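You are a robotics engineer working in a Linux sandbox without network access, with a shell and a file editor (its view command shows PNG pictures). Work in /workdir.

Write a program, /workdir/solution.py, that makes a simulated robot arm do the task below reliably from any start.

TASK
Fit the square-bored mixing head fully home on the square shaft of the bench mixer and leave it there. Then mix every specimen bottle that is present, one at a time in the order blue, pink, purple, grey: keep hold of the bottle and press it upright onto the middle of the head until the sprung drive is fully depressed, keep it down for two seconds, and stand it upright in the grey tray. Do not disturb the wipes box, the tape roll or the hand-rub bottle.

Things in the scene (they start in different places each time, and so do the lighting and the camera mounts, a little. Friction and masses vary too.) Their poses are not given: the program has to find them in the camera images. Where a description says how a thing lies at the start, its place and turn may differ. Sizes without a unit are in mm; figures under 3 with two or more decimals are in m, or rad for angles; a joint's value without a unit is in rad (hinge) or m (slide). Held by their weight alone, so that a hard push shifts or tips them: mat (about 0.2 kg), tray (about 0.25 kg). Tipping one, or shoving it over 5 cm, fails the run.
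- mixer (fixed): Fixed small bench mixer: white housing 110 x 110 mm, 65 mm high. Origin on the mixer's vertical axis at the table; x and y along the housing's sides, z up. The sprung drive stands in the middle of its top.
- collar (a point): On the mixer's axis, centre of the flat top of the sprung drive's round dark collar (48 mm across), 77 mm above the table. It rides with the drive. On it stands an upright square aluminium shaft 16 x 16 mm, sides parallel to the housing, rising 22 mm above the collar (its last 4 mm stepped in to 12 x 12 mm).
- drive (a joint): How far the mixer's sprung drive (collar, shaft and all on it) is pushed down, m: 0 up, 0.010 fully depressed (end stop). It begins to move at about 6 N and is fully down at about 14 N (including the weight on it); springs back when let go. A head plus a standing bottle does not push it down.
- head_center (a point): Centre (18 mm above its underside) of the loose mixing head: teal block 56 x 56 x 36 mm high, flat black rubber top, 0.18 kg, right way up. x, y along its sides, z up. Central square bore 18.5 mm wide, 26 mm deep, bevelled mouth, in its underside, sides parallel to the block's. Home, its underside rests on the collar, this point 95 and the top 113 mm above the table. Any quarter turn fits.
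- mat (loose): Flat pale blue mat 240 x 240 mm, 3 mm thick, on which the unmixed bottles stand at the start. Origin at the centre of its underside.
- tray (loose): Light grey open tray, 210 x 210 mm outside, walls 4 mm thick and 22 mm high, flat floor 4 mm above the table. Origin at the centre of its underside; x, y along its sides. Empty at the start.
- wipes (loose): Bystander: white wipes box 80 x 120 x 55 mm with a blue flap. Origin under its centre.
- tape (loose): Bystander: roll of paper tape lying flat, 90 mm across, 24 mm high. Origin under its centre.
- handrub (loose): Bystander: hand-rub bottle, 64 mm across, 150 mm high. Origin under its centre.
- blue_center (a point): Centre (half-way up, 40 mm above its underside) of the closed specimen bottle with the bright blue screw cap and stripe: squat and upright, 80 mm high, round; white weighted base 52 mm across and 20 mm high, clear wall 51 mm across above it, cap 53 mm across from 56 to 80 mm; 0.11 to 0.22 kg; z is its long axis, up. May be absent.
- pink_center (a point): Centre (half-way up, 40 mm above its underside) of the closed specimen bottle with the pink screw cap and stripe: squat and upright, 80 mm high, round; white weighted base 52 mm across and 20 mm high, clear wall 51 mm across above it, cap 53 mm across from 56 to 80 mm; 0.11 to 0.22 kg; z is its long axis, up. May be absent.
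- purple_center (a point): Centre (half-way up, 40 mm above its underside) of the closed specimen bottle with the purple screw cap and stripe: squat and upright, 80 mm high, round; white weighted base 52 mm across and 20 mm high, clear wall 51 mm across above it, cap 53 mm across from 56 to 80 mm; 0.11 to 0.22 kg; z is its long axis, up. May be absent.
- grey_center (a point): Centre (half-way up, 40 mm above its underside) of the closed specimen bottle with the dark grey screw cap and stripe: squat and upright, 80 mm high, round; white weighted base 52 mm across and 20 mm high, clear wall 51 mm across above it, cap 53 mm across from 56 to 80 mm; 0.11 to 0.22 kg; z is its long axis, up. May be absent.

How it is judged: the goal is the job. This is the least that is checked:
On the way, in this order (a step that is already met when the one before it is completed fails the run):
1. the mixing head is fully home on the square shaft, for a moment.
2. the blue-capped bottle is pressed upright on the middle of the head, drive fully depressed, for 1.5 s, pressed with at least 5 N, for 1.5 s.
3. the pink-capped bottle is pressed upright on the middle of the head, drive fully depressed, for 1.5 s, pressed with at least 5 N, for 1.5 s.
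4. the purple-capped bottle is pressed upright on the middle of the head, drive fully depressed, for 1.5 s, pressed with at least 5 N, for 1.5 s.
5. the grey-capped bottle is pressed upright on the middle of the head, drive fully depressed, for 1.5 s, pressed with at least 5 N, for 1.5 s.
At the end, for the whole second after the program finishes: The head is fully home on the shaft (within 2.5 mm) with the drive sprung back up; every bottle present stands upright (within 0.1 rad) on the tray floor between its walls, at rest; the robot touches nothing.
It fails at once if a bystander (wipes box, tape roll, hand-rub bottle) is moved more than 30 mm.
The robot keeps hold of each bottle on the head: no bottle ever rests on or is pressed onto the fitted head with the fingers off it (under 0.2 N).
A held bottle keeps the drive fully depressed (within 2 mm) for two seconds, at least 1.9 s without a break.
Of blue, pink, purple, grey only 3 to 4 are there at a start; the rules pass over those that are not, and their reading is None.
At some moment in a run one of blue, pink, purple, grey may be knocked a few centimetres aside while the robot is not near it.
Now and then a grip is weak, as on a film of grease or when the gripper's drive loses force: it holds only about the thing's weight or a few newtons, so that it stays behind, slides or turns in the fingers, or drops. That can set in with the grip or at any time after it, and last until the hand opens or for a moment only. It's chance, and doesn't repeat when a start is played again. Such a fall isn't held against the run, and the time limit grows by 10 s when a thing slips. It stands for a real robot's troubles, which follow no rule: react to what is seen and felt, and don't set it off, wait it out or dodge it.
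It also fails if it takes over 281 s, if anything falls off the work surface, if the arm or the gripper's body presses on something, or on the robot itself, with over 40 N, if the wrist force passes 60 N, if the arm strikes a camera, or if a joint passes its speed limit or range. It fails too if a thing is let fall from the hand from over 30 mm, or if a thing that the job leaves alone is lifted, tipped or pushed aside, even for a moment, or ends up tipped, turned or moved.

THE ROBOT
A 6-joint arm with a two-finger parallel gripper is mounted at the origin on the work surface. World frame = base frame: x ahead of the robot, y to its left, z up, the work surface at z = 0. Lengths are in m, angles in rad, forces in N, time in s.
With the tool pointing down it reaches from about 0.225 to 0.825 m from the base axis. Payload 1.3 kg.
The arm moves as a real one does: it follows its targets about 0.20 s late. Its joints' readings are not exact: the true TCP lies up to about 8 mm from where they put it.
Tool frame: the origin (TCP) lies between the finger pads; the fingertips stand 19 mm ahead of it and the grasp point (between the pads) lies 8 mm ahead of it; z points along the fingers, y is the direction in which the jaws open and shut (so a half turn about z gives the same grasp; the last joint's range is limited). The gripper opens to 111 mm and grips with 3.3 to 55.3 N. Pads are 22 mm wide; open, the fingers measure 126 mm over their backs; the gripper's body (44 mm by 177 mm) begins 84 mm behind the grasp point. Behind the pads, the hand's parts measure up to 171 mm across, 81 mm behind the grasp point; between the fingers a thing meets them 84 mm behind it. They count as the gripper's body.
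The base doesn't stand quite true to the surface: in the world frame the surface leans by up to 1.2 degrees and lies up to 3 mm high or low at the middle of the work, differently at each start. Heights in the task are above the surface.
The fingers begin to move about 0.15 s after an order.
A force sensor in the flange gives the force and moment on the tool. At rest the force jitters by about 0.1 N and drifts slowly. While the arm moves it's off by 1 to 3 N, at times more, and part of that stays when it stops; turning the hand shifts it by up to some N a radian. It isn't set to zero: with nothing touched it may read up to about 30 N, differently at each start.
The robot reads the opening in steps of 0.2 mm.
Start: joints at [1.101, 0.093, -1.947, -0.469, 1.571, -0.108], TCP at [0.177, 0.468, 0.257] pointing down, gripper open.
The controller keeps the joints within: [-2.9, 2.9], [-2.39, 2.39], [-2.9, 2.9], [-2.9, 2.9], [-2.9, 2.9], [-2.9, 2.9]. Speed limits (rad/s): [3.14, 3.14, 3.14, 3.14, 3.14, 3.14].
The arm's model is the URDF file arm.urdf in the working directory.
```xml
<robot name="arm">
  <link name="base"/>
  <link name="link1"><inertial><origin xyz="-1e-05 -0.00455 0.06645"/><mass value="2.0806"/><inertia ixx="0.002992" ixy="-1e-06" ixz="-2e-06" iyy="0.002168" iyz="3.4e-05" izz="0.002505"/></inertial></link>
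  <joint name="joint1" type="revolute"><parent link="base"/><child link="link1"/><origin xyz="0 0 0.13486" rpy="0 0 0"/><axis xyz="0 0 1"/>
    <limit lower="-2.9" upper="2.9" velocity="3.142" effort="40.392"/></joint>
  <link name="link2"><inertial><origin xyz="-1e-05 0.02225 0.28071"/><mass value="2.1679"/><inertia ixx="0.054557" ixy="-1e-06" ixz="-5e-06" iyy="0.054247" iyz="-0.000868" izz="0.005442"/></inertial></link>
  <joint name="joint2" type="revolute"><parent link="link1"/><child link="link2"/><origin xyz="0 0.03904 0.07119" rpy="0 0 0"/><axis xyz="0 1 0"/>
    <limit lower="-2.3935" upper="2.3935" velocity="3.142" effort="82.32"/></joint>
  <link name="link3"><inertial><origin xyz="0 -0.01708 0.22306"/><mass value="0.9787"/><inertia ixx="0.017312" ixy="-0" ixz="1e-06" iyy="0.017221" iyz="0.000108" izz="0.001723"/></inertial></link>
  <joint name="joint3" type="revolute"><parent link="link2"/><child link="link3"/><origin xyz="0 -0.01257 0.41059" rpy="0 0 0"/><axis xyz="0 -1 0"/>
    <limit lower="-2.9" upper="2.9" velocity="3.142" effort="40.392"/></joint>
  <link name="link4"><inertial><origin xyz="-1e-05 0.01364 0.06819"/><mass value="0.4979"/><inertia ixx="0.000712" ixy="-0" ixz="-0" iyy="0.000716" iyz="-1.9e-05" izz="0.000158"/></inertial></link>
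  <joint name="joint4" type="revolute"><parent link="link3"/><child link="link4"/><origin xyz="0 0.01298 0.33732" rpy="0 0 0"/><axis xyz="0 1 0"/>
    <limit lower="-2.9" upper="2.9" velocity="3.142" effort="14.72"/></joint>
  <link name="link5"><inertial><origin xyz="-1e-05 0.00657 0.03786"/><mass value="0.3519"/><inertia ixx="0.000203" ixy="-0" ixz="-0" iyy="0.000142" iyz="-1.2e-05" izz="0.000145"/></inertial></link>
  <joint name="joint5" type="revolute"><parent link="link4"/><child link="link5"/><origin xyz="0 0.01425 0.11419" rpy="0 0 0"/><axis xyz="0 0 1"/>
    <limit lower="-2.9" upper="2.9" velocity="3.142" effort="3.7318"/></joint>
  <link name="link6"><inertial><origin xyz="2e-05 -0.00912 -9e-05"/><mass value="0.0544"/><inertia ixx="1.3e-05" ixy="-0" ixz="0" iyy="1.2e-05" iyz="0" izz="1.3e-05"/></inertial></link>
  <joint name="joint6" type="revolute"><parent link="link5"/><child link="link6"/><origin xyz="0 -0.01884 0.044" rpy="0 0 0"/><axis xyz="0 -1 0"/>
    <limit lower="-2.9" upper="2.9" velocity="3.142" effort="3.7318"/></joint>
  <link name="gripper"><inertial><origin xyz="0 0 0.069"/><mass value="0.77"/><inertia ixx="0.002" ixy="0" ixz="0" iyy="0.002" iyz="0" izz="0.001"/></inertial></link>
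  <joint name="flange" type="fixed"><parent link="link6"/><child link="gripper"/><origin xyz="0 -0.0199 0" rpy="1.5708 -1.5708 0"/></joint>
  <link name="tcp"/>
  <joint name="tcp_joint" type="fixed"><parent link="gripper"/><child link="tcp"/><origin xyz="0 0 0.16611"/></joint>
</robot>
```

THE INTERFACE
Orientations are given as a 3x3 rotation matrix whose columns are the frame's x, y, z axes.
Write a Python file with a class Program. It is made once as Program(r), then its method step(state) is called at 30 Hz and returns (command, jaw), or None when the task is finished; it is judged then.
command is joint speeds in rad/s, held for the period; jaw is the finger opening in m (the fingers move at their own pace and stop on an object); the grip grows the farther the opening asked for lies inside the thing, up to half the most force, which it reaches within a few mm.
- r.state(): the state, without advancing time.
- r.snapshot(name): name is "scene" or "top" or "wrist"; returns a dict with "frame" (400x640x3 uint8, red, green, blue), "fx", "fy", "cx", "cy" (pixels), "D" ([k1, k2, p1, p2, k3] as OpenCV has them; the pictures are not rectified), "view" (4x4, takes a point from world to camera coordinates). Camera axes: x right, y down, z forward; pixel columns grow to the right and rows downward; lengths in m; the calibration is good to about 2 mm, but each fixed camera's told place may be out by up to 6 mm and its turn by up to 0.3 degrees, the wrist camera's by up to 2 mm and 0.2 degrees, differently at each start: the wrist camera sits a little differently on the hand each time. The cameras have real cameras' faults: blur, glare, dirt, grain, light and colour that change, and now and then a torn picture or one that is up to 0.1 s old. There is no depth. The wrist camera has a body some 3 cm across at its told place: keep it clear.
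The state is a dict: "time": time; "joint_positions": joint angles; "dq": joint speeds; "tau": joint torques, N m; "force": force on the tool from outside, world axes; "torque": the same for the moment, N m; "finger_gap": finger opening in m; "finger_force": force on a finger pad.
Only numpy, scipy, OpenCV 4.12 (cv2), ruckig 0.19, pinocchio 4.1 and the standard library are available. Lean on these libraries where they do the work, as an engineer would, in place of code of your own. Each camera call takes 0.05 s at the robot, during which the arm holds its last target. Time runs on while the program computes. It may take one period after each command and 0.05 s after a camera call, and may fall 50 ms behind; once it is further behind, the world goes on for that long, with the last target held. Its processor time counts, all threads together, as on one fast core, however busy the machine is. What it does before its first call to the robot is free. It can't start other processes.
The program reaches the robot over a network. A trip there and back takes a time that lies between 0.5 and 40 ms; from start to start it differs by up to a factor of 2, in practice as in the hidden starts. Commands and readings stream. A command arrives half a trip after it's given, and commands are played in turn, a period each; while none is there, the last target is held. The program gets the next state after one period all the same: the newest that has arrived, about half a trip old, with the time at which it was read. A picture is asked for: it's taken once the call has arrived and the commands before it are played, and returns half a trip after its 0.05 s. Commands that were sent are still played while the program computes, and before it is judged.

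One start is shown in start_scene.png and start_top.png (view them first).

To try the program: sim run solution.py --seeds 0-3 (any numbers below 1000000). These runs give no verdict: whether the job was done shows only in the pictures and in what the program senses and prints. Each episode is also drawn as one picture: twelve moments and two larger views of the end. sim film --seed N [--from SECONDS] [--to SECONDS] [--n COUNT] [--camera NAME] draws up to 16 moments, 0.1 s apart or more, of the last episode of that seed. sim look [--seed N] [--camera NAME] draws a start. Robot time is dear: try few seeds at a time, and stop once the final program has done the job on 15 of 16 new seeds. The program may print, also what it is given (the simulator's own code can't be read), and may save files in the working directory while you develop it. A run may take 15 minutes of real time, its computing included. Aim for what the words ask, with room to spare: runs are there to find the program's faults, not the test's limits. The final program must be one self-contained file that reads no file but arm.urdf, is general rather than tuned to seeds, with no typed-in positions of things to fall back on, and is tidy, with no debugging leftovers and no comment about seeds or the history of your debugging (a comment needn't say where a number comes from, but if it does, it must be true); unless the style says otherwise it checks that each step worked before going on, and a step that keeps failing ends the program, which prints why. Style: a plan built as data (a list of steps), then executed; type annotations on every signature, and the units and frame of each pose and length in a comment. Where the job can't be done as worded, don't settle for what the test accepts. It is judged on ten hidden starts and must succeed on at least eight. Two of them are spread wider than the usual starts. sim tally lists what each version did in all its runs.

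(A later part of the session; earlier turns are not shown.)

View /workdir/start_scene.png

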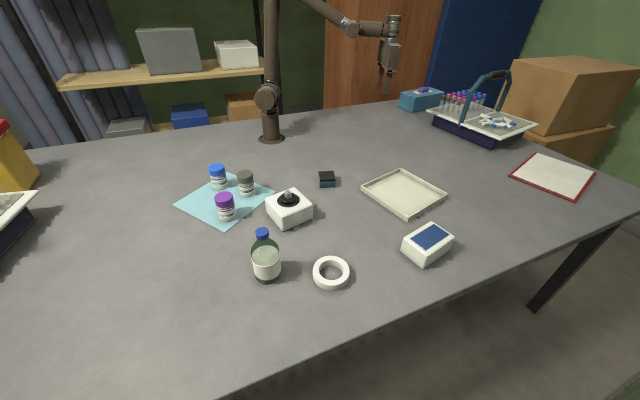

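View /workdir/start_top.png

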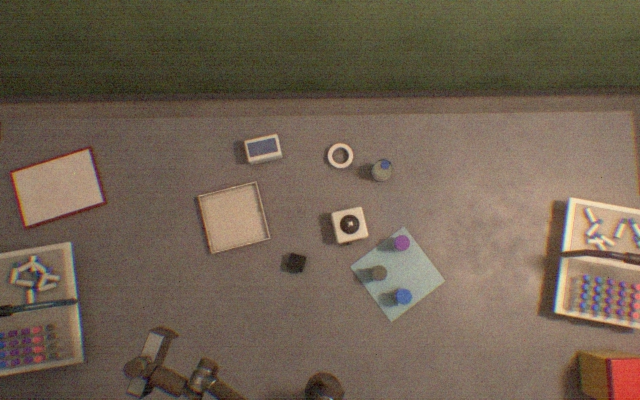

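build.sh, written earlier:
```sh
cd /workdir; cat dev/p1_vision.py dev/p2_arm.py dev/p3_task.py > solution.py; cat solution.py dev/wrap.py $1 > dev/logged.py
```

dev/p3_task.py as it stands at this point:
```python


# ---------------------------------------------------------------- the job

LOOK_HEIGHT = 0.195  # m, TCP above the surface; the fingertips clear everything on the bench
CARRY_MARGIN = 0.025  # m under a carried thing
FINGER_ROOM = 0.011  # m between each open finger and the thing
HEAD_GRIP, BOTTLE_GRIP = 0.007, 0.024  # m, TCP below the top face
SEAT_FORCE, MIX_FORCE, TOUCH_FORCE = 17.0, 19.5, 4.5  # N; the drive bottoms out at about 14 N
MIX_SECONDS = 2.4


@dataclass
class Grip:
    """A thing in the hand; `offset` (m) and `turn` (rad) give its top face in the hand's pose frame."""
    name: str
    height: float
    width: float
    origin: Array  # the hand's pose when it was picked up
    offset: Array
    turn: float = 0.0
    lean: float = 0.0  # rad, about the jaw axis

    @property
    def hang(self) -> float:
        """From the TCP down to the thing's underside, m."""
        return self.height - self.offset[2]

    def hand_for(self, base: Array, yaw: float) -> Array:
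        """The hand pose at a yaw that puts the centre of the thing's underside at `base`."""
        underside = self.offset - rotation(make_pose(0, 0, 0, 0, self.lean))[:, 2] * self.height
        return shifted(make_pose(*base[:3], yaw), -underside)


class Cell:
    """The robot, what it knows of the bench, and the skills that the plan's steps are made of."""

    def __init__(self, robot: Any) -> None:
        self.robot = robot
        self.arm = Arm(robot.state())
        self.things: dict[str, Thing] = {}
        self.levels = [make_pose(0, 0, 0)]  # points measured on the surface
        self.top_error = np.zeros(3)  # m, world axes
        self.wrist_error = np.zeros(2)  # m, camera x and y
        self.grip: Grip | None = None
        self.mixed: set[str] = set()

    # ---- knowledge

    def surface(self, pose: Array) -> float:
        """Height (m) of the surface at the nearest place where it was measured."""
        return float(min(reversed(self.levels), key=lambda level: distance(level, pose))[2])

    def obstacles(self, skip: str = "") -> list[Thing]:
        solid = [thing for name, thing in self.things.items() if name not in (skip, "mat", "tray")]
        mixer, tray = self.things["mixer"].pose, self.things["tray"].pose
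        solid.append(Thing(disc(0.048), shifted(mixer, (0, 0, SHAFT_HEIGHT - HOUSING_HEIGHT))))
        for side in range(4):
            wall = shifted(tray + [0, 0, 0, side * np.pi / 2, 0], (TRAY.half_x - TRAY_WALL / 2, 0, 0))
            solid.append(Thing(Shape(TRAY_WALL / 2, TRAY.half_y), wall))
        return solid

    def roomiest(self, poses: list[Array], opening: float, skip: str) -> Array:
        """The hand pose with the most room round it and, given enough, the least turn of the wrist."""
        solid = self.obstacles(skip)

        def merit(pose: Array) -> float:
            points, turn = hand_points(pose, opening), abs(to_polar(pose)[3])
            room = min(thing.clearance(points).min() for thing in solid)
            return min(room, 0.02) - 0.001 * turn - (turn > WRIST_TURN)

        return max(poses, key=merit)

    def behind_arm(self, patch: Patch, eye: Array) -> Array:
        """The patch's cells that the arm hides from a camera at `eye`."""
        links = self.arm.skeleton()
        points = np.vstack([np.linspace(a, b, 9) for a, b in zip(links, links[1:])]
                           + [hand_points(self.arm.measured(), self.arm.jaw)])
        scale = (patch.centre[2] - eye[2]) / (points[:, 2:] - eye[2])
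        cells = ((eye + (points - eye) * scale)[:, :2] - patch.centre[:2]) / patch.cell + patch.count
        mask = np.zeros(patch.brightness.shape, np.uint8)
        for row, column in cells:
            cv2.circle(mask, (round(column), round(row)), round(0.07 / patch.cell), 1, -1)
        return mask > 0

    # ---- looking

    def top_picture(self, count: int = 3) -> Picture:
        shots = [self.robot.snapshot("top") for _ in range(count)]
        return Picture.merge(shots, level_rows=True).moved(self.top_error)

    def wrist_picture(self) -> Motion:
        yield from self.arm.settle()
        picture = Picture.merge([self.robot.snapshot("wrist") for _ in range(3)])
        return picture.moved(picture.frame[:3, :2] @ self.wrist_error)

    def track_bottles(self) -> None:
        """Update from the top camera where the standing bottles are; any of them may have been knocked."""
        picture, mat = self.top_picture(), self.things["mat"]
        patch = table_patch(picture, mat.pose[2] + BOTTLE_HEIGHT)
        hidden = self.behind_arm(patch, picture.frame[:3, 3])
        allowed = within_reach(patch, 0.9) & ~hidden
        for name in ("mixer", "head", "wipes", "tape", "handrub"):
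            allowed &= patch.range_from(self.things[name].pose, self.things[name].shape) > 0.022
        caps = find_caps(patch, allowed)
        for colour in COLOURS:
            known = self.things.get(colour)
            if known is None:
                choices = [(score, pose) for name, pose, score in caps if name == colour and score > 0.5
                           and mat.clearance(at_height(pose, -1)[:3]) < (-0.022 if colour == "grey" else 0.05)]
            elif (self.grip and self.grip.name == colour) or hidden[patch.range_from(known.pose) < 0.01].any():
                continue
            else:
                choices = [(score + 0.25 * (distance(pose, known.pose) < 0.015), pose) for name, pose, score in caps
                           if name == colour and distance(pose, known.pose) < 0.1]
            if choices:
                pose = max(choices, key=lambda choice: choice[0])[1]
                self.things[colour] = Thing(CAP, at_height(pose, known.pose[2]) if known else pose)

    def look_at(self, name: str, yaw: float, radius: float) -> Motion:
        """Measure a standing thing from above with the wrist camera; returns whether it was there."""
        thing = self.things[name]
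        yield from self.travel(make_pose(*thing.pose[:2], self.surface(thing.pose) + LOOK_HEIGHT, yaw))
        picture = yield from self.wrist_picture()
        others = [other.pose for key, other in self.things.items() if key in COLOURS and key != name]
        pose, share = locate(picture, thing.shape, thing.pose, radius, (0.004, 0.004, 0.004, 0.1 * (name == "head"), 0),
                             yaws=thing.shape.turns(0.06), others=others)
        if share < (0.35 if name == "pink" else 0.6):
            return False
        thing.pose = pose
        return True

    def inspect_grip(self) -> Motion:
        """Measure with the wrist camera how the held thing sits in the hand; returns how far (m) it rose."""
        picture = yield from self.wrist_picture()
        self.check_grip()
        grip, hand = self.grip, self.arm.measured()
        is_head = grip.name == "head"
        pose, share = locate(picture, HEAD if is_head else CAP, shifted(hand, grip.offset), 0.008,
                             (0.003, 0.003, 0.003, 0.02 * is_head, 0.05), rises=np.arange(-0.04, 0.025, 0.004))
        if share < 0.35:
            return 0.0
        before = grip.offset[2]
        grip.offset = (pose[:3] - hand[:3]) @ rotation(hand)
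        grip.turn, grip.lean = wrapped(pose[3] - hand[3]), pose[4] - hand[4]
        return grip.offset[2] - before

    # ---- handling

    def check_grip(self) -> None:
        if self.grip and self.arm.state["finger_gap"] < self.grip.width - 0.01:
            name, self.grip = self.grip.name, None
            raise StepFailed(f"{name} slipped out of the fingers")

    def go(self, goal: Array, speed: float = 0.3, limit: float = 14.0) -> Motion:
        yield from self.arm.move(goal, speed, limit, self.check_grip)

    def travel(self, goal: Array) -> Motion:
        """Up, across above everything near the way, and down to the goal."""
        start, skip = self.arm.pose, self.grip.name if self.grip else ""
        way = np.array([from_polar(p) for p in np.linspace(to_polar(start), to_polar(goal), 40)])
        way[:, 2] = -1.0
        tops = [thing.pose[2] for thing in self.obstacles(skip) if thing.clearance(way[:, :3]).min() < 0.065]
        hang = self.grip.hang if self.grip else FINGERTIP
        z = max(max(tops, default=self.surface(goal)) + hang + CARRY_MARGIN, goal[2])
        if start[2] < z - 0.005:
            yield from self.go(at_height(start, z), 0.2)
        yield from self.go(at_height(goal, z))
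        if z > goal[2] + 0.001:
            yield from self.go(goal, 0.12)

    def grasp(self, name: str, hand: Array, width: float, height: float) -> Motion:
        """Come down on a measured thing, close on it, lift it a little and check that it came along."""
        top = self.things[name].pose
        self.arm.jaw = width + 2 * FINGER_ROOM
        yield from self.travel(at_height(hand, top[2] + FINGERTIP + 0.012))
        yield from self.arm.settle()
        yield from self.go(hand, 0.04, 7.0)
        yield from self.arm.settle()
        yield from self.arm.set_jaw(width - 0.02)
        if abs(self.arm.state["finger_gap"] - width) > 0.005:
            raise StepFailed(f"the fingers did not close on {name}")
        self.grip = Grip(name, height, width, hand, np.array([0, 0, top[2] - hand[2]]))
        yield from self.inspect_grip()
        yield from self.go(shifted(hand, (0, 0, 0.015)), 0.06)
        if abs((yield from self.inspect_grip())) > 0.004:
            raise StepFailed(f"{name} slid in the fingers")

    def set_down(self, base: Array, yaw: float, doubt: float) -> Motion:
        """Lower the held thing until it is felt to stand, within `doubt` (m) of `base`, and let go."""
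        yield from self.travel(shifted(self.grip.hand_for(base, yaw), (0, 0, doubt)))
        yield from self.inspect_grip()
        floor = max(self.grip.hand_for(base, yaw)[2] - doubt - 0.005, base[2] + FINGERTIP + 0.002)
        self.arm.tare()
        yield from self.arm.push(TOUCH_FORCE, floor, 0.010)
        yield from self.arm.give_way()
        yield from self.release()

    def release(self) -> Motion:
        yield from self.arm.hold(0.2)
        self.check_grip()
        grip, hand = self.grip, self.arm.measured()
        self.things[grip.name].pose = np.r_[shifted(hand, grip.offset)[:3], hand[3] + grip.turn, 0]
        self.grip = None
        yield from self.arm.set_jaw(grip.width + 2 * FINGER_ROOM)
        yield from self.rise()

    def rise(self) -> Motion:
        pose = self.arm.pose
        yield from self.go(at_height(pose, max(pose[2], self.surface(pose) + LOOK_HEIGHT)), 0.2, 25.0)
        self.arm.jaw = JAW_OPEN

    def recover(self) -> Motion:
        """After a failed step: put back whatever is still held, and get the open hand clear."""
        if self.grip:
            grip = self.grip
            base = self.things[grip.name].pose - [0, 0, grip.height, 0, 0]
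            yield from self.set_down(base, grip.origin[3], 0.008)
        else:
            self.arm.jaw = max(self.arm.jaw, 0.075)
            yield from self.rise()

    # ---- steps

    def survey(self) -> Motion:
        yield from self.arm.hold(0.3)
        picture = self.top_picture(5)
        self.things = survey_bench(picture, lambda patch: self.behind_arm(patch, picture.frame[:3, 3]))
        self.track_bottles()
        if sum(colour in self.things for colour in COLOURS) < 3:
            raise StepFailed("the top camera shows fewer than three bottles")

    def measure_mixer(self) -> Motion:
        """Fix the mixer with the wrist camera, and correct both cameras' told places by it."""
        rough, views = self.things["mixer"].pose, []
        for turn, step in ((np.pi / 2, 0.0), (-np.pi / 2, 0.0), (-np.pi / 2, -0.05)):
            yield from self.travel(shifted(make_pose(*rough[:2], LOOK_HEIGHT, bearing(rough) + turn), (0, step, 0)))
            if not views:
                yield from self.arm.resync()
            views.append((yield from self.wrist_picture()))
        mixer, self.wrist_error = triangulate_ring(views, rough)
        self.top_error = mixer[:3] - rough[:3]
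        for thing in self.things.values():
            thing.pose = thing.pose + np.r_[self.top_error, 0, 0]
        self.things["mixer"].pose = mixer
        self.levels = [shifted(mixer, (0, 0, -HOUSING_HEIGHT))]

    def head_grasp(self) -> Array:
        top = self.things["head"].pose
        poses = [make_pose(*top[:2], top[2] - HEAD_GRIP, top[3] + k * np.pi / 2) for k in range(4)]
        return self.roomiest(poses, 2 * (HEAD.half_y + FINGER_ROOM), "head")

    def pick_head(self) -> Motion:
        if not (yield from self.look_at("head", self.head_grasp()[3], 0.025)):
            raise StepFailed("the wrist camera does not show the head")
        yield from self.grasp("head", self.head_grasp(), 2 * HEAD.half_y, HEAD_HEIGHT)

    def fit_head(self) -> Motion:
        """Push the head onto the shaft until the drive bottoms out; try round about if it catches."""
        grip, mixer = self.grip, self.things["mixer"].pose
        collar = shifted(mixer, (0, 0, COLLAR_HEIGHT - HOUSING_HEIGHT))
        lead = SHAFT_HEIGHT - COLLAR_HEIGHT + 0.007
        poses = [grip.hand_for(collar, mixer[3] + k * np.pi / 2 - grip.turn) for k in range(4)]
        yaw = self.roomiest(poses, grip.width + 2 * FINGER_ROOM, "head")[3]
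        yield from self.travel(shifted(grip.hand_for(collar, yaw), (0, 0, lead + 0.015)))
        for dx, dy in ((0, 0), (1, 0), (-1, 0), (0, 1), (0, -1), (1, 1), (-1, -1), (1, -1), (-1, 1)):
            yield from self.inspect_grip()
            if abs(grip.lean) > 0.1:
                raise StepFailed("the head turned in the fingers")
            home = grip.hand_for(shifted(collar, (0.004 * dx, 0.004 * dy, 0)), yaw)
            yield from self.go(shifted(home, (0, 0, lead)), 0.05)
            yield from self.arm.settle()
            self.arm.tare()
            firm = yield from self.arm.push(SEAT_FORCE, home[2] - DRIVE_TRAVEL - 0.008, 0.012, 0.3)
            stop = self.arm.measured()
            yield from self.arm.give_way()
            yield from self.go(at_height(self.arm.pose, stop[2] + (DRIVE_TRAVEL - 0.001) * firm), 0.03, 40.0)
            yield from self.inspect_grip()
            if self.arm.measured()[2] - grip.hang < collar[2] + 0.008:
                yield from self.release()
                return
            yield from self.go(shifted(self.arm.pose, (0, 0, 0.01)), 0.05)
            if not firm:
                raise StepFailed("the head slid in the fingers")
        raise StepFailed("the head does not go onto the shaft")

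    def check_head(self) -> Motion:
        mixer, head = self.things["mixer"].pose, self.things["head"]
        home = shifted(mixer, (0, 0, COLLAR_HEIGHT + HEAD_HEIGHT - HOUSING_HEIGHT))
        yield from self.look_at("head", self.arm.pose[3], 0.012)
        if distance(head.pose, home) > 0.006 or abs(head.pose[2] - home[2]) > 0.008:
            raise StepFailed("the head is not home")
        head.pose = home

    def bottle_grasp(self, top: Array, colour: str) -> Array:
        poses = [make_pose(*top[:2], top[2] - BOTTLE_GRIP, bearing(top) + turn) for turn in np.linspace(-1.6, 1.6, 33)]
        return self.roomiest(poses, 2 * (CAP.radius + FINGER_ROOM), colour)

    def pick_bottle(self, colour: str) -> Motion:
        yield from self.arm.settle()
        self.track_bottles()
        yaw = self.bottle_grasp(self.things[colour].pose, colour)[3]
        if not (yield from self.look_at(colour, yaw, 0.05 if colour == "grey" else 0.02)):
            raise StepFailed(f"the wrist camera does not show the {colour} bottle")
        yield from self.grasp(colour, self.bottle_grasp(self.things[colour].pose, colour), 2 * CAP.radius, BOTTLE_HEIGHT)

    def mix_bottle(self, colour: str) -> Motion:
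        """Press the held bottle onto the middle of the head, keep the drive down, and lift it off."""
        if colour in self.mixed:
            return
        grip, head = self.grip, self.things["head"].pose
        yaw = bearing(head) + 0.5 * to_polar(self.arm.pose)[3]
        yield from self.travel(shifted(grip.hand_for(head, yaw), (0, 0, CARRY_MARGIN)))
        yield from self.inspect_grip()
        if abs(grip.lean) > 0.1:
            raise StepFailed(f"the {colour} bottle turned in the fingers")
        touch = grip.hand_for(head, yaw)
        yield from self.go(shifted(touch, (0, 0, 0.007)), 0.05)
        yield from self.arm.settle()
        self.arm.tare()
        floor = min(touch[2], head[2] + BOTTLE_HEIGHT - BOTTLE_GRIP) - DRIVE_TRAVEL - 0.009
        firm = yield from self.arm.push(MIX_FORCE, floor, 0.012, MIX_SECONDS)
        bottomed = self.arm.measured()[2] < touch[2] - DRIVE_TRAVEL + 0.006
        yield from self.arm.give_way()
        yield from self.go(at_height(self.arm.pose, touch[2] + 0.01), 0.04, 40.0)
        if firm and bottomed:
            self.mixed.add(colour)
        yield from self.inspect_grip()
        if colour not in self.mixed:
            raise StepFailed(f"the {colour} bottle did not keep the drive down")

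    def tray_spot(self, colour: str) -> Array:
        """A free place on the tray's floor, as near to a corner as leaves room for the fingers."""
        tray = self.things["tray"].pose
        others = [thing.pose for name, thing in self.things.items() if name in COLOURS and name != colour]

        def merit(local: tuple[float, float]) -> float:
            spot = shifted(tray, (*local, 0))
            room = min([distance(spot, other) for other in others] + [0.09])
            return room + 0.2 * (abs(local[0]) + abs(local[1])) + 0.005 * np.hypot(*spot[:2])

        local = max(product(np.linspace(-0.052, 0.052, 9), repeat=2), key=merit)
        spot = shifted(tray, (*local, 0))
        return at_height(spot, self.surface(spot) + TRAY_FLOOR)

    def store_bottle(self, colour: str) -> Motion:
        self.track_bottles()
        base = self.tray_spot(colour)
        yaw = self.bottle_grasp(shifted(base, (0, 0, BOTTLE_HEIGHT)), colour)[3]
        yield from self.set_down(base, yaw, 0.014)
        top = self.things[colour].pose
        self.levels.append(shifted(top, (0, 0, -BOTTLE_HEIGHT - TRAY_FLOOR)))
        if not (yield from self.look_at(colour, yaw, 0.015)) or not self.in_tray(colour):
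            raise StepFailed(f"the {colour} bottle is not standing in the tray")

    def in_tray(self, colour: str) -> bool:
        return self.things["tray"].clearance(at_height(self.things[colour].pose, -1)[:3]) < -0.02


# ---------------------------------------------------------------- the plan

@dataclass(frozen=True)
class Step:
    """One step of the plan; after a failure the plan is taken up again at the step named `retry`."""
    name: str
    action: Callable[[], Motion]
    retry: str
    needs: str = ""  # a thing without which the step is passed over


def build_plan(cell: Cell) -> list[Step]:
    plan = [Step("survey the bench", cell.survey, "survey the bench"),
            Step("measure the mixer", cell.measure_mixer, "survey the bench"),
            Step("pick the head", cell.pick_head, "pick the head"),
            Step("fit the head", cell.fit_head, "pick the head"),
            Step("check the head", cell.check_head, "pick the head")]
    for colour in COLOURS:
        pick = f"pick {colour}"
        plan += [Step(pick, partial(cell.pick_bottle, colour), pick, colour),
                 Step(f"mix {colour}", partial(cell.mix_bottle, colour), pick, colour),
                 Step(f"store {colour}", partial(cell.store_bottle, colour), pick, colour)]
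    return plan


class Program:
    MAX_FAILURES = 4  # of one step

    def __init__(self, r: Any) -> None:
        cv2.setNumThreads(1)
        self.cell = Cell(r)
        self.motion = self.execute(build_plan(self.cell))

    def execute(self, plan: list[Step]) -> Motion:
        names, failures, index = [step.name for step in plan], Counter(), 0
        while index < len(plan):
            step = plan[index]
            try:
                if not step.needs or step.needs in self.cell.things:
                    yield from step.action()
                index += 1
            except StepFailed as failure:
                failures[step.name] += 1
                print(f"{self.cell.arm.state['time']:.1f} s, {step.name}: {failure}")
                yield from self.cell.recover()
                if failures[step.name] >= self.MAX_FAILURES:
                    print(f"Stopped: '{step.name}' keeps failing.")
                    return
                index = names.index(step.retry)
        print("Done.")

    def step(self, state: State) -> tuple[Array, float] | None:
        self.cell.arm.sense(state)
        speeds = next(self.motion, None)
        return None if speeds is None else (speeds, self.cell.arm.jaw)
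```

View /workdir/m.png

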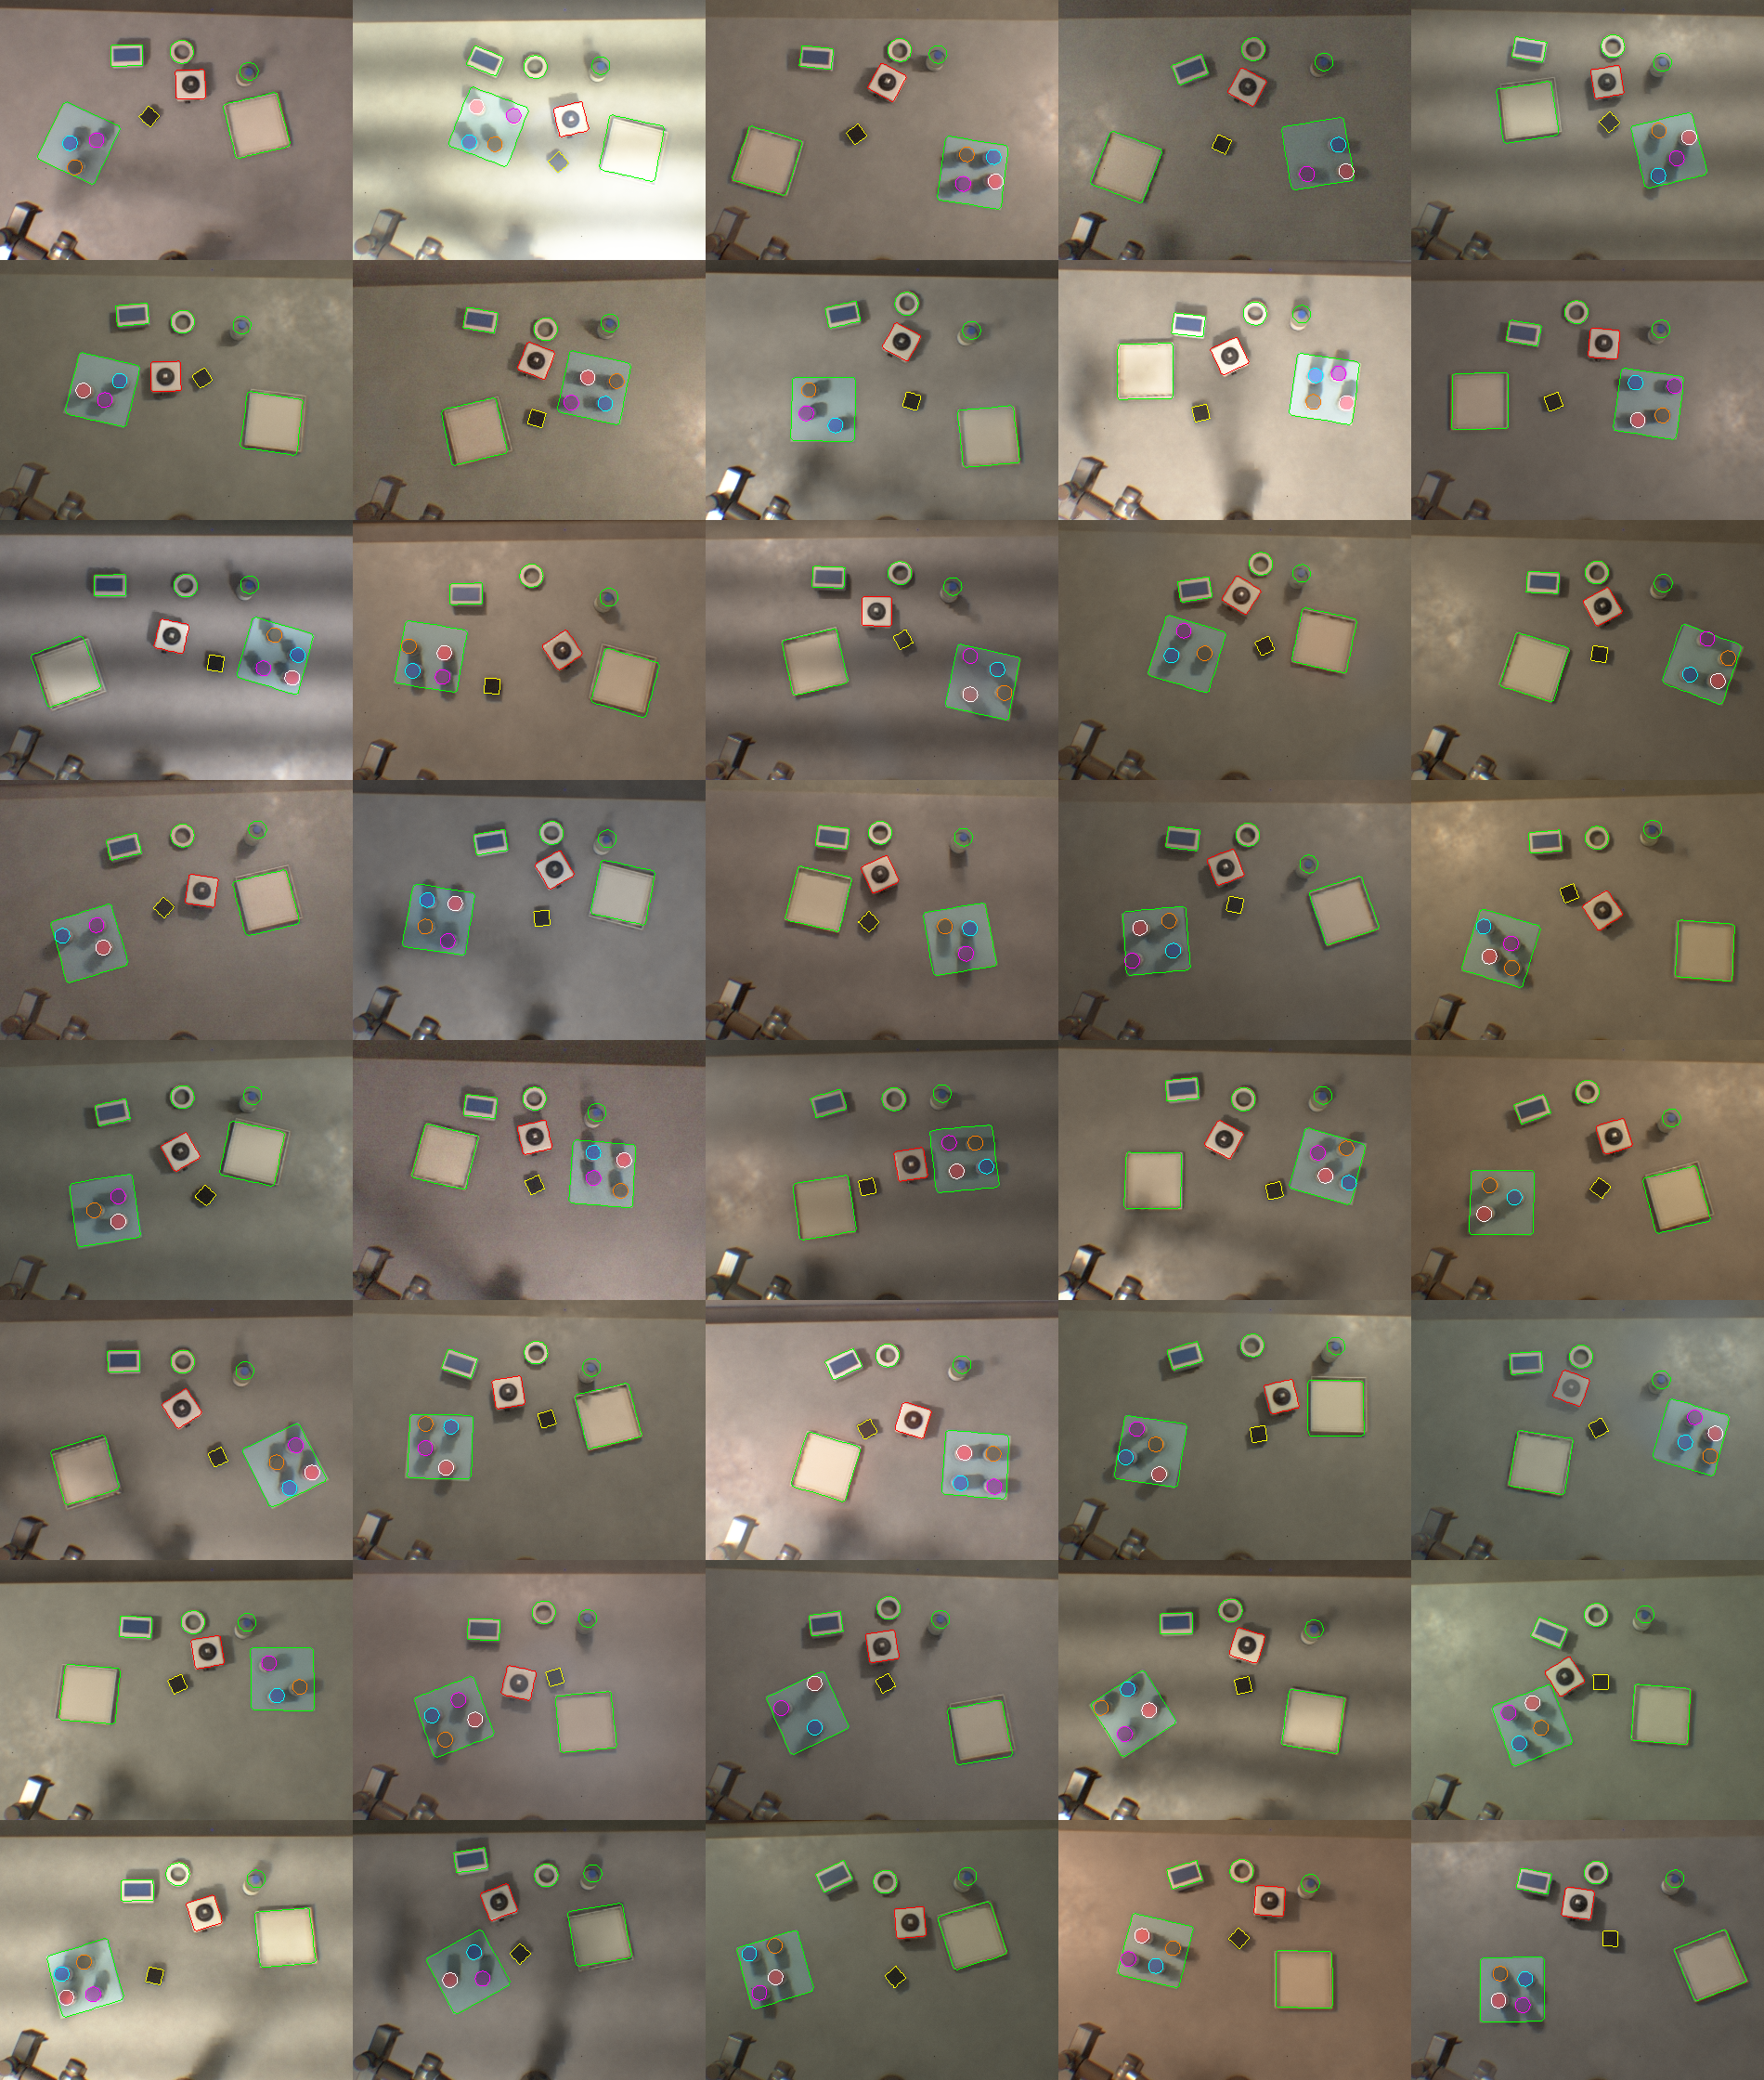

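```bash
cd /workdir; sed -i 's/self.head_grasp()\[3\], 0.025/self.head_grasp()[3], 0.035/' dev/p3_task.py; sh dev/build.sh; time sim run dev/logged.py --seeds 1 | tee dev/last.txt; cat $(grep -o 'data/run_[0-9.]*' dev/last.txt).txt
```

```text
seed 1: stopped at 186.48 s: the program stopped with an error, or used up its computing time (186.48 s, 7.08 s of it while the program computed)
  peaks (forces smoothed over 0.04 s; joint_speed as a share of its limit): {'wrist_N': 23.53, 'joint_speed': 0.39}
  printed:
    Traceback (most recent call last):
      File "/workdir/dev/logged.py", line 1034, in step
        _pk.dump(_L, open(name + '.pkl', 'wb')); open(name + '.txt', 'w').write("\n".join(_L['events']) + "\n"); print(name)
        ~~~~~~~~^^^^^^^^^^^^^^^^^^^^^^^^^^^^^^^
    OSError: [Errno 27] File too large
    Done.
seed 1 drawn, picture: /workdir/pics/film_6_1.png
1 run

real	3m11.173s
user	0m0.022s
sys	0m0.012s
cat: .txt: No such file or directory
```

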